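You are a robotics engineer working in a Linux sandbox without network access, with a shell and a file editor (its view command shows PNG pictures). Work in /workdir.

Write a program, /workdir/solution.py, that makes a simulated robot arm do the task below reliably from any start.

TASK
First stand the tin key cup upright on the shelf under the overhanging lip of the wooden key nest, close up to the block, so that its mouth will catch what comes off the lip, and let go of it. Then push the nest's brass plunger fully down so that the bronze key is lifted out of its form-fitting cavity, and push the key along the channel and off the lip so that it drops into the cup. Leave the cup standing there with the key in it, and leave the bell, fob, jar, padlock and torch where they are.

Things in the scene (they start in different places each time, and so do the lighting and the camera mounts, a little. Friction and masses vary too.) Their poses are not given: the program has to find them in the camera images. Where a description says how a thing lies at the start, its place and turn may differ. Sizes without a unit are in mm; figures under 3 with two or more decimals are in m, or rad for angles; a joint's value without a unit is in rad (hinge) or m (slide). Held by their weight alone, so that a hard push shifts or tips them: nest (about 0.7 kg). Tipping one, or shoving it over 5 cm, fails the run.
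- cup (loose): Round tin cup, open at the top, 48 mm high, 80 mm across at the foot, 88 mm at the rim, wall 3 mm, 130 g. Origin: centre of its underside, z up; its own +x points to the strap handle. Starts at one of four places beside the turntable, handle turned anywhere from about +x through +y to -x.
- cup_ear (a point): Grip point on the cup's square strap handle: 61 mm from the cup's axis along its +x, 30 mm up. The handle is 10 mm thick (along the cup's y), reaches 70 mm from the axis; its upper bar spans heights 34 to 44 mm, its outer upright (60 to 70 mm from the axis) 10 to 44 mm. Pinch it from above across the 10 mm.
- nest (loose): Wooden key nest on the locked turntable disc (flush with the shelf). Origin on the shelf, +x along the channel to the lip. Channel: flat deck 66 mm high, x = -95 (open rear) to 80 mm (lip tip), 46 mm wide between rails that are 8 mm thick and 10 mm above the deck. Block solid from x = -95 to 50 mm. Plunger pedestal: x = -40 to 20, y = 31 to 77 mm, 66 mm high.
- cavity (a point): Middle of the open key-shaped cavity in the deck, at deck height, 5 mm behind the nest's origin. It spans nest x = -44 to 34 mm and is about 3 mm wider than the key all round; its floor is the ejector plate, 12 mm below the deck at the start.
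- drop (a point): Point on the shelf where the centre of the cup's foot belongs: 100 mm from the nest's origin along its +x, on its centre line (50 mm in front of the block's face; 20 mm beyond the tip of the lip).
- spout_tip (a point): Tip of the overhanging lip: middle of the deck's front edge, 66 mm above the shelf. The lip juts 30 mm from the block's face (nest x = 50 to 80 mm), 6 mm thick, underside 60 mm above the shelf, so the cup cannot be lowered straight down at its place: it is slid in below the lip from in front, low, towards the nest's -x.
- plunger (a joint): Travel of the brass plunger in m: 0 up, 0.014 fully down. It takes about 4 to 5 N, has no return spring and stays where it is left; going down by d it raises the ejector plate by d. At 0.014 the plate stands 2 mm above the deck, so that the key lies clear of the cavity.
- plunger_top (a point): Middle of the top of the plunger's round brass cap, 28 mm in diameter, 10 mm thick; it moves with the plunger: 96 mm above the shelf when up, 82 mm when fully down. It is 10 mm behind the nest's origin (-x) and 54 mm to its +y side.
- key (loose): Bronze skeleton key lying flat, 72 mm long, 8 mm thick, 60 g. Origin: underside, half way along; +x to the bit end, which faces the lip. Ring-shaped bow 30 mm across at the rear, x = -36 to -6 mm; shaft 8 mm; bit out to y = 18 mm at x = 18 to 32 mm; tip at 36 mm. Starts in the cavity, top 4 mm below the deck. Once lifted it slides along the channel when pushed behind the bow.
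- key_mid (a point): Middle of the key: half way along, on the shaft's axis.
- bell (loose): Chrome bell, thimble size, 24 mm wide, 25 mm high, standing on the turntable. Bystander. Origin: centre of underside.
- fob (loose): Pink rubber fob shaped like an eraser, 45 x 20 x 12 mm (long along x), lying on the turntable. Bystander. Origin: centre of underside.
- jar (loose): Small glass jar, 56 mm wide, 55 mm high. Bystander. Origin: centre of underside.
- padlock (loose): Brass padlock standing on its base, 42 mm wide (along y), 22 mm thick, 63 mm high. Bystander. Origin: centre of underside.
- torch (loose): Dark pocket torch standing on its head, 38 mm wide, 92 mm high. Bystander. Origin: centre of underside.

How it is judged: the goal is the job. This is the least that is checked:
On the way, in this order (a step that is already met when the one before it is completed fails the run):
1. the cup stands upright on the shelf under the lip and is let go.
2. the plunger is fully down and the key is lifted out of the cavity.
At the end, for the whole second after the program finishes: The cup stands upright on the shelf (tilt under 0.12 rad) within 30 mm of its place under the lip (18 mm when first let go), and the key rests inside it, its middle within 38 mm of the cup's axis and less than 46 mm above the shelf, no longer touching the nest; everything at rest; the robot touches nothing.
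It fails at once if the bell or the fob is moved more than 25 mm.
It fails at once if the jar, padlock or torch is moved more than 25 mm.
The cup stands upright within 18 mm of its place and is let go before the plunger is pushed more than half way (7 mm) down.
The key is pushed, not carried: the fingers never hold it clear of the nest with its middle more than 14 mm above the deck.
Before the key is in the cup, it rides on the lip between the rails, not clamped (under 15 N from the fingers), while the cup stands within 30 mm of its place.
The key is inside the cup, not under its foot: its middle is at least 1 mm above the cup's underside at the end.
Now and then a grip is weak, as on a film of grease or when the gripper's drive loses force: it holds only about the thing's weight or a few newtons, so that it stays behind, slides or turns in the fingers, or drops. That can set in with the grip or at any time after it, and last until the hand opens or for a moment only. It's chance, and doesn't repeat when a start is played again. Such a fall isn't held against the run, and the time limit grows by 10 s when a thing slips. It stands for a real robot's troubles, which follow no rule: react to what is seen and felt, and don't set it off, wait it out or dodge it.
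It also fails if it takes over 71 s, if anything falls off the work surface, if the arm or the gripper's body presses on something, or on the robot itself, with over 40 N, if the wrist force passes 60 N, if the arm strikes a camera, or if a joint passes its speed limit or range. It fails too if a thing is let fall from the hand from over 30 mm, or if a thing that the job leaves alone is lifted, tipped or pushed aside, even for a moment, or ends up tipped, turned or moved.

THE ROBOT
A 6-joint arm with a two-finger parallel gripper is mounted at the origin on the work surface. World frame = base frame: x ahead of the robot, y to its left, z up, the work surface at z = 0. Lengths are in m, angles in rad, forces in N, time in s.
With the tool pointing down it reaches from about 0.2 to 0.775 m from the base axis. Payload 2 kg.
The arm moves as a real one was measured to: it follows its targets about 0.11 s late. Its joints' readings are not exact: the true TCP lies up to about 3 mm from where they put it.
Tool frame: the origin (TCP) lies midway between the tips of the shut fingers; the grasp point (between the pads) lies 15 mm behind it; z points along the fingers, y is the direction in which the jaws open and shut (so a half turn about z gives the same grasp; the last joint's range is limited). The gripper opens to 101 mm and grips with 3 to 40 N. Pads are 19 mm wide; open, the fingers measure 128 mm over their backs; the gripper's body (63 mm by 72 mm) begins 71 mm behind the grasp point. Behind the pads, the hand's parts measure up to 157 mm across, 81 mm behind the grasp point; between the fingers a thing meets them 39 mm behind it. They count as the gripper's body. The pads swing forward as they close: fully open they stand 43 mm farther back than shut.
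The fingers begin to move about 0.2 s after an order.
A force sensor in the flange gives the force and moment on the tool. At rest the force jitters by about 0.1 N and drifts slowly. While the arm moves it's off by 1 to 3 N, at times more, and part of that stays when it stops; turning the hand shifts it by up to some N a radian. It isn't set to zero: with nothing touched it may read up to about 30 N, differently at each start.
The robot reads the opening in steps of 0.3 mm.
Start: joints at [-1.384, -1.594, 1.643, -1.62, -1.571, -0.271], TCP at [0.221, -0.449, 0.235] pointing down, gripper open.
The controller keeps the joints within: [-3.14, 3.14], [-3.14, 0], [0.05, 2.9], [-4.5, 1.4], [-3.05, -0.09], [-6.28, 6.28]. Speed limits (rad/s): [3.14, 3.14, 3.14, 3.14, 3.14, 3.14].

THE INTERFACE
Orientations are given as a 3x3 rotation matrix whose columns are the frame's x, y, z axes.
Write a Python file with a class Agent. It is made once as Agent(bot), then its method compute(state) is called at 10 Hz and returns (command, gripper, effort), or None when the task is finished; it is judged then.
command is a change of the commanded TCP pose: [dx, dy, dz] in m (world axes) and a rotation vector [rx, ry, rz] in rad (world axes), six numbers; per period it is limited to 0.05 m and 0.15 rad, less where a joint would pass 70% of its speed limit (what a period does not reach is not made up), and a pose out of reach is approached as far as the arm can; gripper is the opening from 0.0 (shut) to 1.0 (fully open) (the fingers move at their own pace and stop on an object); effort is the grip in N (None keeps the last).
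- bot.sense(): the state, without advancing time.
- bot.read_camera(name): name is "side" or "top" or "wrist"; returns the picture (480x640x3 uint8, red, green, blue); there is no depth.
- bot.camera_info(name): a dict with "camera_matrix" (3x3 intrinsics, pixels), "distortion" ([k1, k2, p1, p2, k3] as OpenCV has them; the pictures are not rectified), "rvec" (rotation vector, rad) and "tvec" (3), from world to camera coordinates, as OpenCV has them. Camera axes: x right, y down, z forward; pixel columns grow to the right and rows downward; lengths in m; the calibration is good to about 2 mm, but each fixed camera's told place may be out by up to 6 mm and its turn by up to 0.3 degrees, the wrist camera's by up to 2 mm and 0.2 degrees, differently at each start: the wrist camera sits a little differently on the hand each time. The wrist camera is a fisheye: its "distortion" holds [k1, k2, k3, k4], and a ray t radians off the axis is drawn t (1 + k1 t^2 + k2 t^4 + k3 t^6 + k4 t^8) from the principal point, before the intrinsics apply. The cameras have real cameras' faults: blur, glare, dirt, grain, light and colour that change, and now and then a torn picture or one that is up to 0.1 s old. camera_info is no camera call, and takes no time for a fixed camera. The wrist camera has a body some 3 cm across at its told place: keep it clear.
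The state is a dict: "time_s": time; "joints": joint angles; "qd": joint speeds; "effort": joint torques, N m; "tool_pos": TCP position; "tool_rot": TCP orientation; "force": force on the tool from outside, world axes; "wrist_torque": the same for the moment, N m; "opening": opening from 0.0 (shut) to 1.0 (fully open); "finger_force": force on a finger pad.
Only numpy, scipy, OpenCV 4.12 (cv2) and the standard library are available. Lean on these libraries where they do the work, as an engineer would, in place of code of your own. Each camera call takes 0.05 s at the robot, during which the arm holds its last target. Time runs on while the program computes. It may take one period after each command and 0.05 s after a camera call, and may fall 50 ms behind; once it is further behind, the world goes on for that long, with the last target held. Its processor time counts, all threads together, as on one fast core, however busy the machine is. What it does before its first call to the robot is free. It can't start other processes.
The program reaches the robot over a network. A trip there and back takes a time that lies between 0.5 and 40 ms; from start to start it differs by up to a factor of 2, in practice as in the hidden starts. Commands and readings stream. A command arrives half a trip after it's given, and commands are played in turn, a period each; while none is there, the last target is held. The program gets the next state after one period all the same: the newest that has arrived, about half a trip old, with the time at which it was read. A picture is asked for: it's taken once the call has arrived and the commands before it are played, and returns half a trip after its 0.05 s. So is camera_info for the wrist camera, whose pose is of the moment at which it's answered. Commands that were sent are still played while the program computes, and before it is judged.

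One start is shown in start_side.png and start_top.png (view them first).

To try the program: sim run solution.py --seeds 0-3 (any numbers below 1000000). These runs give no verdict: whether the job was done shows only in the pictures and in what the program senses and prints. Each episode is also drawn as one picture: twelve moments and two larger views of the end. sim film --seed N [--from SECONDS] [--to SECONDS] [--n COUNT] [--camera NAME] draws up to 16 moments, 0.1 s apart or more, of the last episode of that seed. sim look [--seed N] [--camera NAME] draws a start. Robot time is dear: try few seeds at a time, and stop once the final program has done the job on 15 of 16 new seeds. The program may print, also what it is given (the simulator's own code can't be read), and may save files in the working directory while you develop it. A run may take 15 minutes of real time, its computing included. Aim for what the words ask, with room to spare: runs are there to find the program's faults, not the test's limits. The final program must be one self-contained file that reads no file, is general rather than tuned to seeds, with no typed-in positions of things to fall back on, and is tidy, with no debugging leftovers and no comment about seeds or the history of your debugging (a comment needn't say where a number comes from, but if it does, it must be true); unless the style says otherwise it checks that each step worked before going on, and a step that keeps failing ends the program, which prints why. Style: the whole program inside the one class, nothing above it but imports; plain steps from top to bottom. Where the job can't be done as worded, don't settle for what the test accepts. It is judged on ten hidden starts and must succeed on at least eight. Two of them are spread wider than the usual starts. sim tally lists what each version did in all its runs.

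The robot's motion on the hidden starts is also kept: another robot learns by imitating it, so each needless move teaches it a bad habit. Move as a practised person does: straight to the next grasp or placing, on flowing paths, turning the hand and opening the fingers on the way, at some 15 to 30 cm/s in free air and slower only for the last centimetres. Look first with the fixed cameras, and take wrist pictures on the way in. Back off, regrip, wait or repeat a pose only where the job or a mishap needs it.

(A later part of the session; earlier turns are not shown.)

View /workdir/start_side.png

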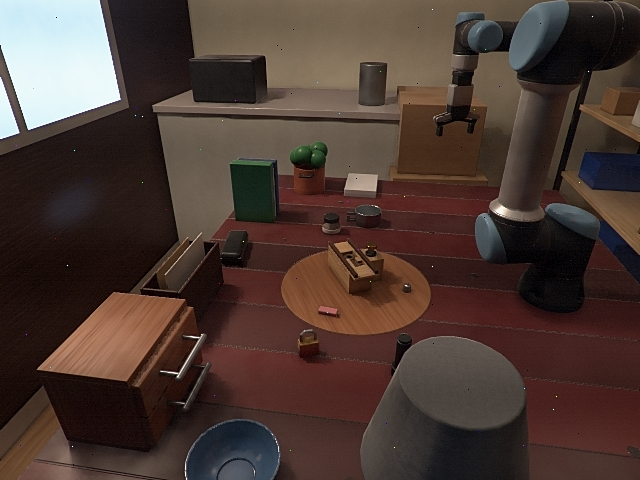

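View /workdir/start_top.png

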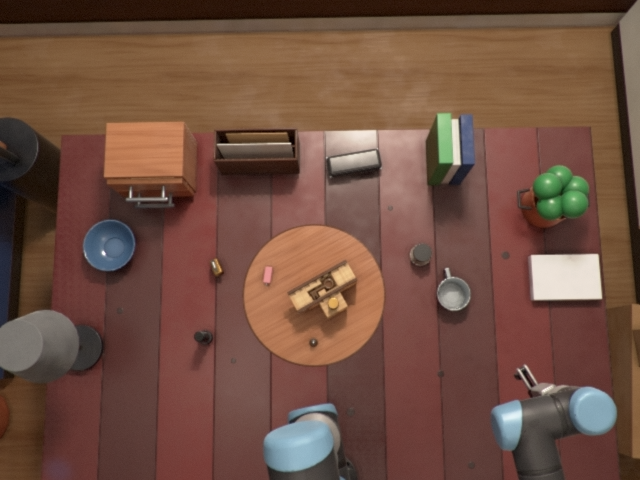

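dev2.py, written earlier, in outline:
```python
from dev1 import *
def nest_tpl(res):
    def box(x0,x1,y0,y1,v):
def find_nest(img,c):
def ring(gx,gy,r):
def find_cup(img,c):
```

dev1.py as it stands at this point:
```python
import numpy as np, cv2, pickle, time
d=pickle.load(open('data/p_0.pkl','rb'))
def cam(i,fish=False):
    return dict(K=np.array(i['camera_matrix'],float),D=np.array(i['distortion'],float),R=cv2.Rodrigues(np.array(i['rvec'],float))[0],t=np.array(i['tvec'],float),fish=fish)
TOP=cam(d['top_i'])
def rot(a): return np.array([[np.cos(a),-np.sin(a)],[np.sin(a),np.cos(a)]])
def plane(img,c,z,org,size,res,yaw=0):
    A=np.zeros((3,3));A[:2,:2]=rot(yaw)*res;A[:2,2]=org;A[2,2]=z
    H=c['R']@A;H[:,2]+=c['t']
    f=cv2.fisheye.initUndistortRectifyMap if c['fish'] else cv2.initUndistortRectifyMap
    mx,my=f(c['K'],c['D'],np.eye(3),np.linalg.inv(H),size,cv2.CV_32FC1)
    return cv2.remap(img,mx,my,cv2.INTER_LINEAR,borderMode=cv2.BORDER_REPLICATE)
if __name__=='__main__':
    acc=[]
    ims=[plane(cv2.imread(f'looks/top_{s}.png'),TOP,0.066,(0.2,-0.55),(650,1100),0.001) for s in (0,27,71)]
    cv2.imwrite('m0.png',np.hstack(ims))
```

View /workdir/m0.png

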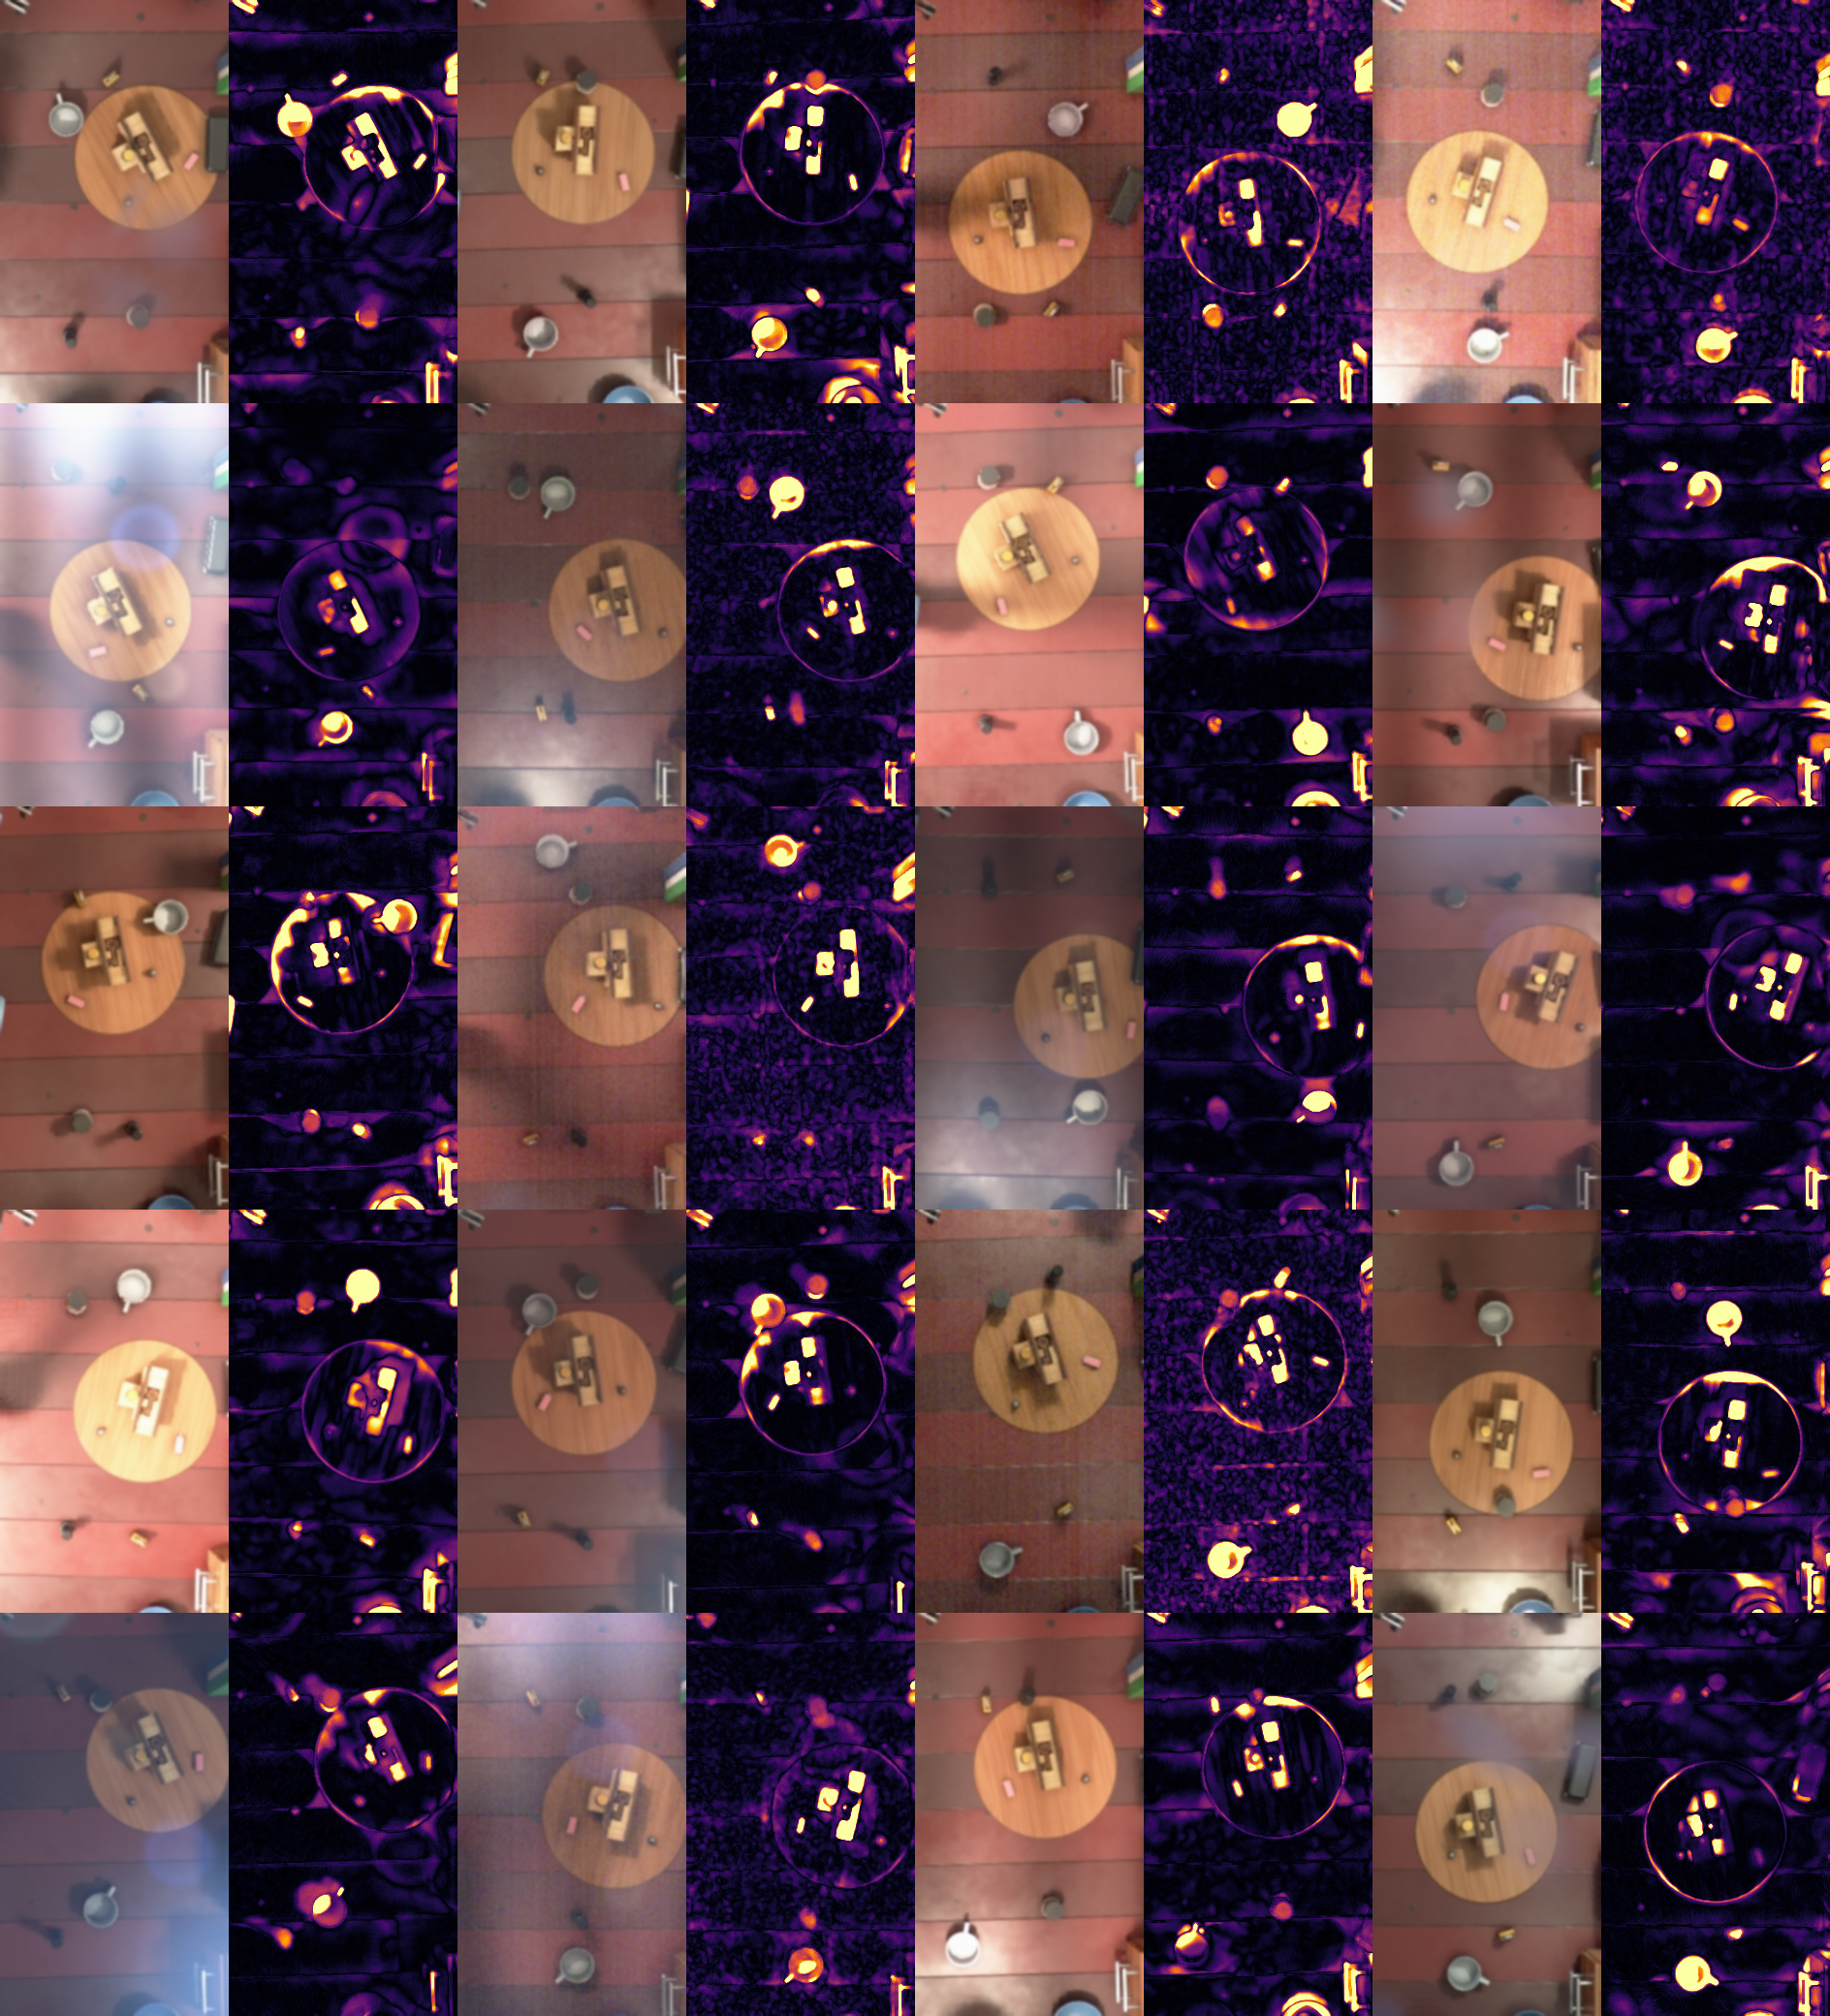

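```bash
cd /workdir; cat > dev5.py <<'E'
from dev2 import *
import sys
def circle(r,c=(0,0)):
    a=np.linspace(0,2*np.pi,32,endpoint=False); return np.c_[np.cos(a),np.sin(a)]*r+c
def box(x0,x1,y0,y1): return np.array([[x0,y0],[x1,y0],[x1,y1],[x0,y1]],float)
def field(img,c,z,w,soft,sig=1.):
    g=plane(img.astype(np.float32)@np.float32(w),c,z,ORG,SIZE,RES); g=cv2.GaussianBlur(g,(0,0),sig)
    gx,gy=cv2.Sobel(g,-1,1,0)/8,cv2.Sobel(g,-1,0,1)/8
    m=np.hypot(gx,gy); n=m+soft+2*np.median(m)
    return gx/n,gy/n
def kern(poly,a):
    n=int(np.abs(poly).max()*1.3/RES/1000)+4
    t=np.zeros((8*(2*n+1),)*2,np.float32)
    cv2.fillPoly(t,[np.int32(np.round((poly@rot(a).T/1000/RES+n+.5)*8-.5))],1)
    t=cv2.GaussianBlur(cv2.resize(t,(2*n+1,)*2,interpolation=cv2.INTER_AREA),(0,0),.6)
    kx,ky=cv2.Sobel(t,-1,1,0),cv2.Sobel(t,-1,0,1); s=np.hypot(kx,ky).sum()
    return kx/s,ky/s
CL=dict(jar=(circle(25),.053,(-1,.8,0),[0],.028),
 torch=(circle(17),.045,(-1,.3,0),[0],.019),
 lock=(box(-21,21,-11,11),.035,(0,1,-1),np.radians(np.arange(0,180,20)),.024),
 fob=(box(-22,22,-10,10),.012,(0,-.7,1),np.radians(np.arange(0,180,20)),.025),
 bell=(circle(12),.008,(-1,.3,0),[0],.012))
def things(img,c,n,cp):
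    free=np.ones(SIZE[::-1],np.uint8); px=lambda p:np.int32(np.round((p-ORG)/RES))
    cv2.circle(free,px(np.array(cp[1:3])),int(.06/RES),0,-1)
    for b in (box(-105,90,-41,41),box(-50,30,0,87)): cv2.fillPoly(free,[px(b/1000@rot(n[3]).T+n[1:3])],0)
    yy,xx=np.mgrid[:SIZE[1],:SIZE[0]]; X,Y=xx*RES+ORG[0],yy*RES+ORG[1]
    out={}
    for k in ('fob','jar','bell','lock','torch'):
        poly,z,w,A,r=CL[k]
        gx,gy=field(img,c,z,w,1.)
        R=np.array([cv2.filter2D(gx,-1,kx)+cv2.filter2D(gy,-1,ky) for kx,ky in (kern(poly,a) for a in A)])
        m=R.max(0)*free*(np.hypot(X,Y)<.78)*(np.hypot(X,Y)>.25)
        if k in('fob','bell'): m*=np.hypot(X-n[1],Y-n[2])<.19
        _,s,_,p=cv2.minMaxLoc(m); cv2.circle(m,p,12,0,-1); _,s2,_,p2=cv2.minMaxLoc(m)
        out[k]=(ORG+np.array(p)*RES,s,s2,r,ORG+np.array(p2)*RES,A[R[:,p[1],p[0]].argmax()])
        cv2.circle(free,p,int((r+.012)/RES),0,-1)
    return out
if __name__=='__main__':
  import os
  if not os.path.exists('nc.pkl'):
    pickle.dump([(find_nest(i,TOP)[0],find_cup(i,TOP)[0]) for i in (cv2.imread(f'looks/top_{s}.png')[...,::-1].copy() for s in range(80))],open('nc.pkl','wb'))
  NC=pickle.load(open('nc.pkl','rb')); o=[]
  for s in range(80):
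    img=cv2.imread(f'looks/top_{s}.png')[...,::-1].copy(); t=time.time(); T=things(img,TOP,*NC[s]); t=time.time()-t
    print(s,' '.join(f'{k} {v[1]:.2f}/{v[2]:.2f}'+('*' if v[1]-v[2]<.12 else ' ') for k,v in T.items()),round(t,2))
    v=plane(img,TOP,.04,ORG,SIZE,RES)[...,::-1].copy()
    for (k,a),col in zip(T.items(),[(255,0,255),(255,255,0),(255,255,255),(0,255,255),(0,255,0)]): cv2.circle(v,np.int32((a[0]-ORG)/RES),int(a[3]/RES)+4,col,1)
    cv2.putText(v,str(s),(5,20),0,.6,(0,255,0),2); o.append(v[:400])
  for k in range(2): cv2.imwrite(f'm{k}.png',np.vstack([np.hstack(o[40*k+i*8:40*k+i*8+8]) for i in range(5)]))
E
python3 dev5.py
```

View /workdir/m0.png

View /workdir/m1.png

```text
0 fob 0.83/0.45  jar 0.71/0.65* bell 0.60/0.56* lock 0.81/0.48  torch 0.58/0.51* 0.24
1 fob 0.85/0.35  jar 0.74/0.64* bell 0.81/0.58  lock 0.79/0.46  torch 0.63/0.60* 0.22
2 fob 0.68/0.35  jar 0.58/0.54* bell 0.76/0.49  lock 0.58/0.36  torch 0.51/0.49* 0.22
3 fob 0.81/0.39  jar 0.70/0.67* bell 0.78/0.47  lock 0.73/0.45  torch 0.76/0.57  0.22
4 fob 0.79/0.31  jar 0.68/0.64* bell 0.76/0.56  lock 0.72/0.41  torch 0.65/0.57* 0.22
5 fob 0.85/0.34  jar 0.70/0.66* bell 0.81/0.65  lock 0.78/0.50  torch 0.67/0.64* 0.22
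6 fob 0.65/0.34  jar 0.70/0.57  bell 0.70/0.50  lock 0.55/0.39  torch 0.65/0.65* 0.22
7 fob 0.81/0.42  jar 0.77/0.69* bell 0.80/0.65  lock 0.79/0.44  torch 0.72/0.65* 0.22
8 fob 0.79/0.27  jar 0.73/0.65* bell 0.55/0.46* lock 0.75/0.37  torch 0.73/0.64* 0.23
9 fob 0.64/0.29  jar 0.61/0.61* bell 0.72/0.47  lock 0.60/0.37  torch 0.72/0.58  0.23
10 fob 0.81/0.33  jar 0.80/0.63  bell 0.86/0.56  lock 0.76/0.45  torch 0.65/0.57* 0.23
11 fob 0.70/0.48  jar 0.56/0.49* bell 0.67/0.56* lock 0.73/0.42  torch 0.61/0.55* 0.23
12 fob 0.81/0.36  jar 0.67/0.65* bell 0.72/0.58  lock 0.78/0.37  torch 0.73/0.66* 0.23
13 fob 0.58/0.26  jar 0.53/0.52* bell 0.69/0.51  lock 0.70/0.32  torch 0.60/0.51* 0.22
14 fob 0.74/0.36  jar 0.64/0.57* bell 0.74/0.58  lock 0.75/0.36  torch 0.67/0.62* 0.22
15 fob 0.79/0.34  jar 0.74/0.73* bell 0.71/0.56  lock 0.80/0.41  torch 0.69/0.69* 0.23
16 fob 0.71/0.35  jar 0.60/0.54* bell 0.80/0.52  lock 0.67/0.36  torch 0.57/0.54* 0.22
17 fob 0.83/0.27  jar 0.64/0.60* bell 0.84/0.62  lock 0.83/0.49  torch 0.69/0.64* 0.22
18 fob 0.78/0.36  jar 0.78/0.72* bell 0.77/0.57  lock 0.72/0.49  torch 0.71/0.54  0.23
19 fob 0.81/0.37  jar 0.78/0.65  bell 0.82/0.56  lock 0.78/0.43  torch 0.68/0.67* 0.23
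20 fob 0.80/0.34  jar 0.69/0.67* bell 0.54/0.50* lock 0.72/0.43  torch 0.64/0.58* 0.22
21 fob 0.78/0.33  jar 0.69/0.67* bell 0.85/0.62  lock 0.76/0.45  torch 0.64/0.62* 0.23
22 fob 0.78/0.41  jar 0.73/0.70* bell 0.68/0.67* lock 0.79/0.46  torch 0.55/0.51* 0.23
23 fob 0.79/0.39  jar 0.68/0.63* bell 0.84/0.53  lock 0.73/0.37  torch 0.69/0.59* 0.23
24 fob 0.81/0.38  jar 0.69/0.66* bell 0.75/0.55  lock 0.74/0.51  torch 0.70/0.68* 0.23
25 fob 0.71/0.35  jar 0.62/0.51* bell 0.75/0.58  lock 0.68/0.35  torch 0.63/0.62* 0.23
26 fob 0.84/0.39  jar 0.79/0.68* bell 0.79/0.54  lock 0.77/0.54  torch 0.67/0.60* 0.24
27 fob 0.81/0.36  jar 0.73/0.71* bell 0.77/0.62  lock 0.65/0.44  torch 0.75/0.68* 0.22
28 fob 0.78/0.29  jar 0.68/0.59* bell 0.76/0.58  lock 0.72/0.39  torch 0.61/0.54* 0.22
29 fob 0.82/0.47  jar 0.71/0.67* bell 0.80/0.57  lock 0.78/0.50  torch 0.70/0.59* 0.23
30 fob 0.80/0.33  jar 0.77/0.61  bell 0.78/0.59  lock 0.74/0.41  torch 0.67/0.61* 0.23
31 fob 0.65/0.27  jar 0.57/0.54* bell 0.57/0.53* lock 0.51/0.32  torch 0.57/0.56* 0.22
32 fob 0.50/0.31  jar 0.59/0.53* bell 0.80/0.52  lock 0.69/0.49  torch 0.55/0.55* 0.23
33 fob 0.83/0.37  jar 0.73/0.60  bell 0.81/0.72* lock 0.77/0.43  torch 0.57/0.50* 0.23
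34 fob 0.82/0.36  jar 0.75/0.64* bell 0.82/0.66  lock 0.83/0.41  torch 0.70/0.63* 0.23
35 fob 0.75/0.28  jar 0.72/0.70* bell 0.56/0.52* lock 0.70/0.44  torch 0.55/0.55* 0.23
36 fob 0.81/0.32  jar 0.69/0.65* bell 0.84/0.62  lock 0.71/0.41  torch 0.70/0.61* 0.22
37 fob 0.83/0.46  jar 0.73/0.62* bell 0.83/0.54  lock 0.74/0.43  torch 0.78/0.68* 0.22
38 fob 0.83/0.41  jar 0.72/0.61* bell 0.76/0.52  lock 0.77/0.47  torch 0.71/0.69* 0.22
39 fob 0.62/0.30  jar 0.61/0.54* bell 0.67/0.60* lock 0.78/0.42  torch 0.67/0.59* 0.23
40 fob 0.82/0.28  jar 0.71/0.68* bell 0.82/0.62  lock 0.80/0.44  torch 0.62/0.61* 0.23
41 fob 0.78/0.49  jar 0.62/0.62* bell 0.82/0.65  lock 0.70/0.36  torch 0.70/0.67* 0.22
42 fob 0.83/0.42  jar 0.68/0.65* bell 0.71/0.58  lock 0.72/0.42  torch 0.66/0.59* 0.23
43 fob 0.79/0.27  jar 0.70/0.68* bell 0.84/0.65  lock 0.79/0.43  torch 0.68/0.55  0.23
44 fob 0.79/0.34  jar 0.68/0.66* bell 0.74/0.52  lock 0.71/0.47  torch 0.69/0.59* 0.22
45 fob 0.82/0.48  jar 0.75/0.74* bell 0.72/0.68* lock 0.78/0.50  torch 0.70/0.59* 0.22
46 fob 0.81/0.31  jar 0.73/0.58  bell 0.54/0.48* lock 0.80/0.45  torch 0.57/0.57* 0.22
47 fob 0.79/0.30  jar 0.66/0.64* bell 0.59/0.56* lock 0.77/0.49  torch 0.67/0.61* 0.22
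48 fob 0.81/0.40  jar 0.72/0.71* bell 0.79/0.61  lock 0.79/0.47  torch 0.66/0.61* 0.22
49 fob 0.83/0.31  jar 0.74/0.69* bell 0.81/0.61  lock 0.77/0.48  torch 0.70/0.56  0.22
50 fob 0.81/0.34  jar 0.71/0.65* bell 0.69/0.60* lock 0.75/0.36  torch 0.69/0.66* 0.23
51 fob 0.78/0.34  jar 0.76/0.63  bell 0.79/0.62  lock 0.78/0.47  torch 0.68/0.65* 0.22
52 fob 0.82/0.42  jar 0.74/0.68* bell 0.71/0.61* lock 0.72/0.39  torch 0.66/0.53  0.22
53 fob 0.83/0.39  jar 0.75/0.64* bell 0.79/0.52  lock 0.81/0.45  torch 0.74/0.65* 0.22
54 fob 0.83/0.40  jar 0.80/0.68* bell 0.74/0.51  lock 0.79/0.42  torch 0.68/0.63* 0.22
55 fob 0.79/0.29  jar 0.64/0.59* bell 0.75/0.71* lock 0.79/0.44  torch 0.64/0.60* 0.22
56 fob 0.87/0.38  jar 0.73/0.71* bell 0.63/0.60* lock 0.79/0.52  torch 0.81/0.56  0.22
57 fob 0.83/0.42  jar 0.72/0.66* bell 0.81/0.70* lock 0.79/0.53  torch 0.68/0.57* 0.22
58 fob 0.78/0.43  jar 0.73/0.63* bell 0.72/0.61* lock 0.79/0.42  torch 0.54/0.52* 0.22
59 fob 0.79/0.37  jar 0.64/0.64* bell 0.82/0.55  lock 0.74/0.49  torch 0.71/0.56  0.22
60 fob 0.79/0.33  jar 0.76/0.62  bell 0.79/0.66  lock 0.80/0.41  torch 0.71/0.68* 0.22
61 fob 0.79/0.40  jar 0.69/0.64* bell 0.84/0.62  lock 0.72/0.40  torch 0.58/0.58* 0.22
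62 fob 0.77/0.30  jar 0.70/0.63* bell 0.66/0.51  lock 0.74/0.45  torch 0.63/0.62* 0.22
63 fob 0.85/0.36  jar 0.70/0.67* bell 0.77/0.62  lock 0.79/0.52  torch 0.72/0.58  0.22
64 fob 0.85/0.41  jar 0.70/0.69* bell 0.80/0.73* lock 0.54/0.47* torch 0.62/0.61* 0.22
65 fob 0.65/0.29  jar 0.55/0.44* bell 0.61/0.59* lock 0.50/0.34  torch 0.59/0.59* 0.22
66 fob 0.80/0.38  jar 0.78/0.62  bell 0.49/0.48* lock 0.74/0.38  torch 0.58/0.57* 0.21
67 fob 0.81/0.33  jar 0.70/0.69* bell 0.75/0.70* lock 0.70/0.45  torch 0.73/0.73* 0.21
68 fob 0.80/0.36  jar 0.75/0.65* bell 0.75/0.59  lock 0.78/0.40  torch 0.65/0.62* 0.22
69 fob 0.68/0.29  jar 0.57/0.52* bell 0.72/0.52  lock 0.51/0.35  torch 0.60/0.54* 0.22
70 fob 0.82/0.38  jar 0.74/0.71* bell 0.74/0.68* lock 0.82/0.44  torch 0.67/0.66* 0.22
71 fob 0.78/0.37  jar 0.70/0.65* bell 0.78/0.55  lock 0.85/0.45  torch 0.58/0.58* 0.22
72 fob 0.73/0.28  jar 0.65/0.59* bell 0.78/0.56  lock 0.66/0.37  torch 0.53/0.47* 0.22
73 fob 0.80/0.30  jar 0.71/0.64* bell 0.78/0.65  lock 0.77/0.40  torch 0.63/0.58* 0.22
74 fob 0.67/0.27  jar 0.60/0.56* bell 0.69/0.62* lock 0.68/0.35  torch 0.69/0.60* 0.22
75 fob 0.80/0.36  jar 0.64/0.60* bell 0.63/0.58* lock 0.75/0.44  torch 0.61/0.60* 0.22
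76 fob 0.54/0.31  jar 0.50/0.48* bell 0.71/0.64* lock 0.57/0.38  torch 0.69/0.59* 0.22
77 fob 0.80/0.39  jar 0.68/0.63* bell 0.80/0.56  lock 0.79/0.52  torch 0.64/0.63* 0.22
78 fob 0.80/0.36  jar 0.71/0.70* bell 0.83/0.70  lock 0.79/0.49  torch 0.63/0.59* 0.22
79 fob 0.82/0.27  jar 0.70/0.64* bell 0.59/0.57* lock 0.74/0.41  torch 0.66/0.63* 0.22
```

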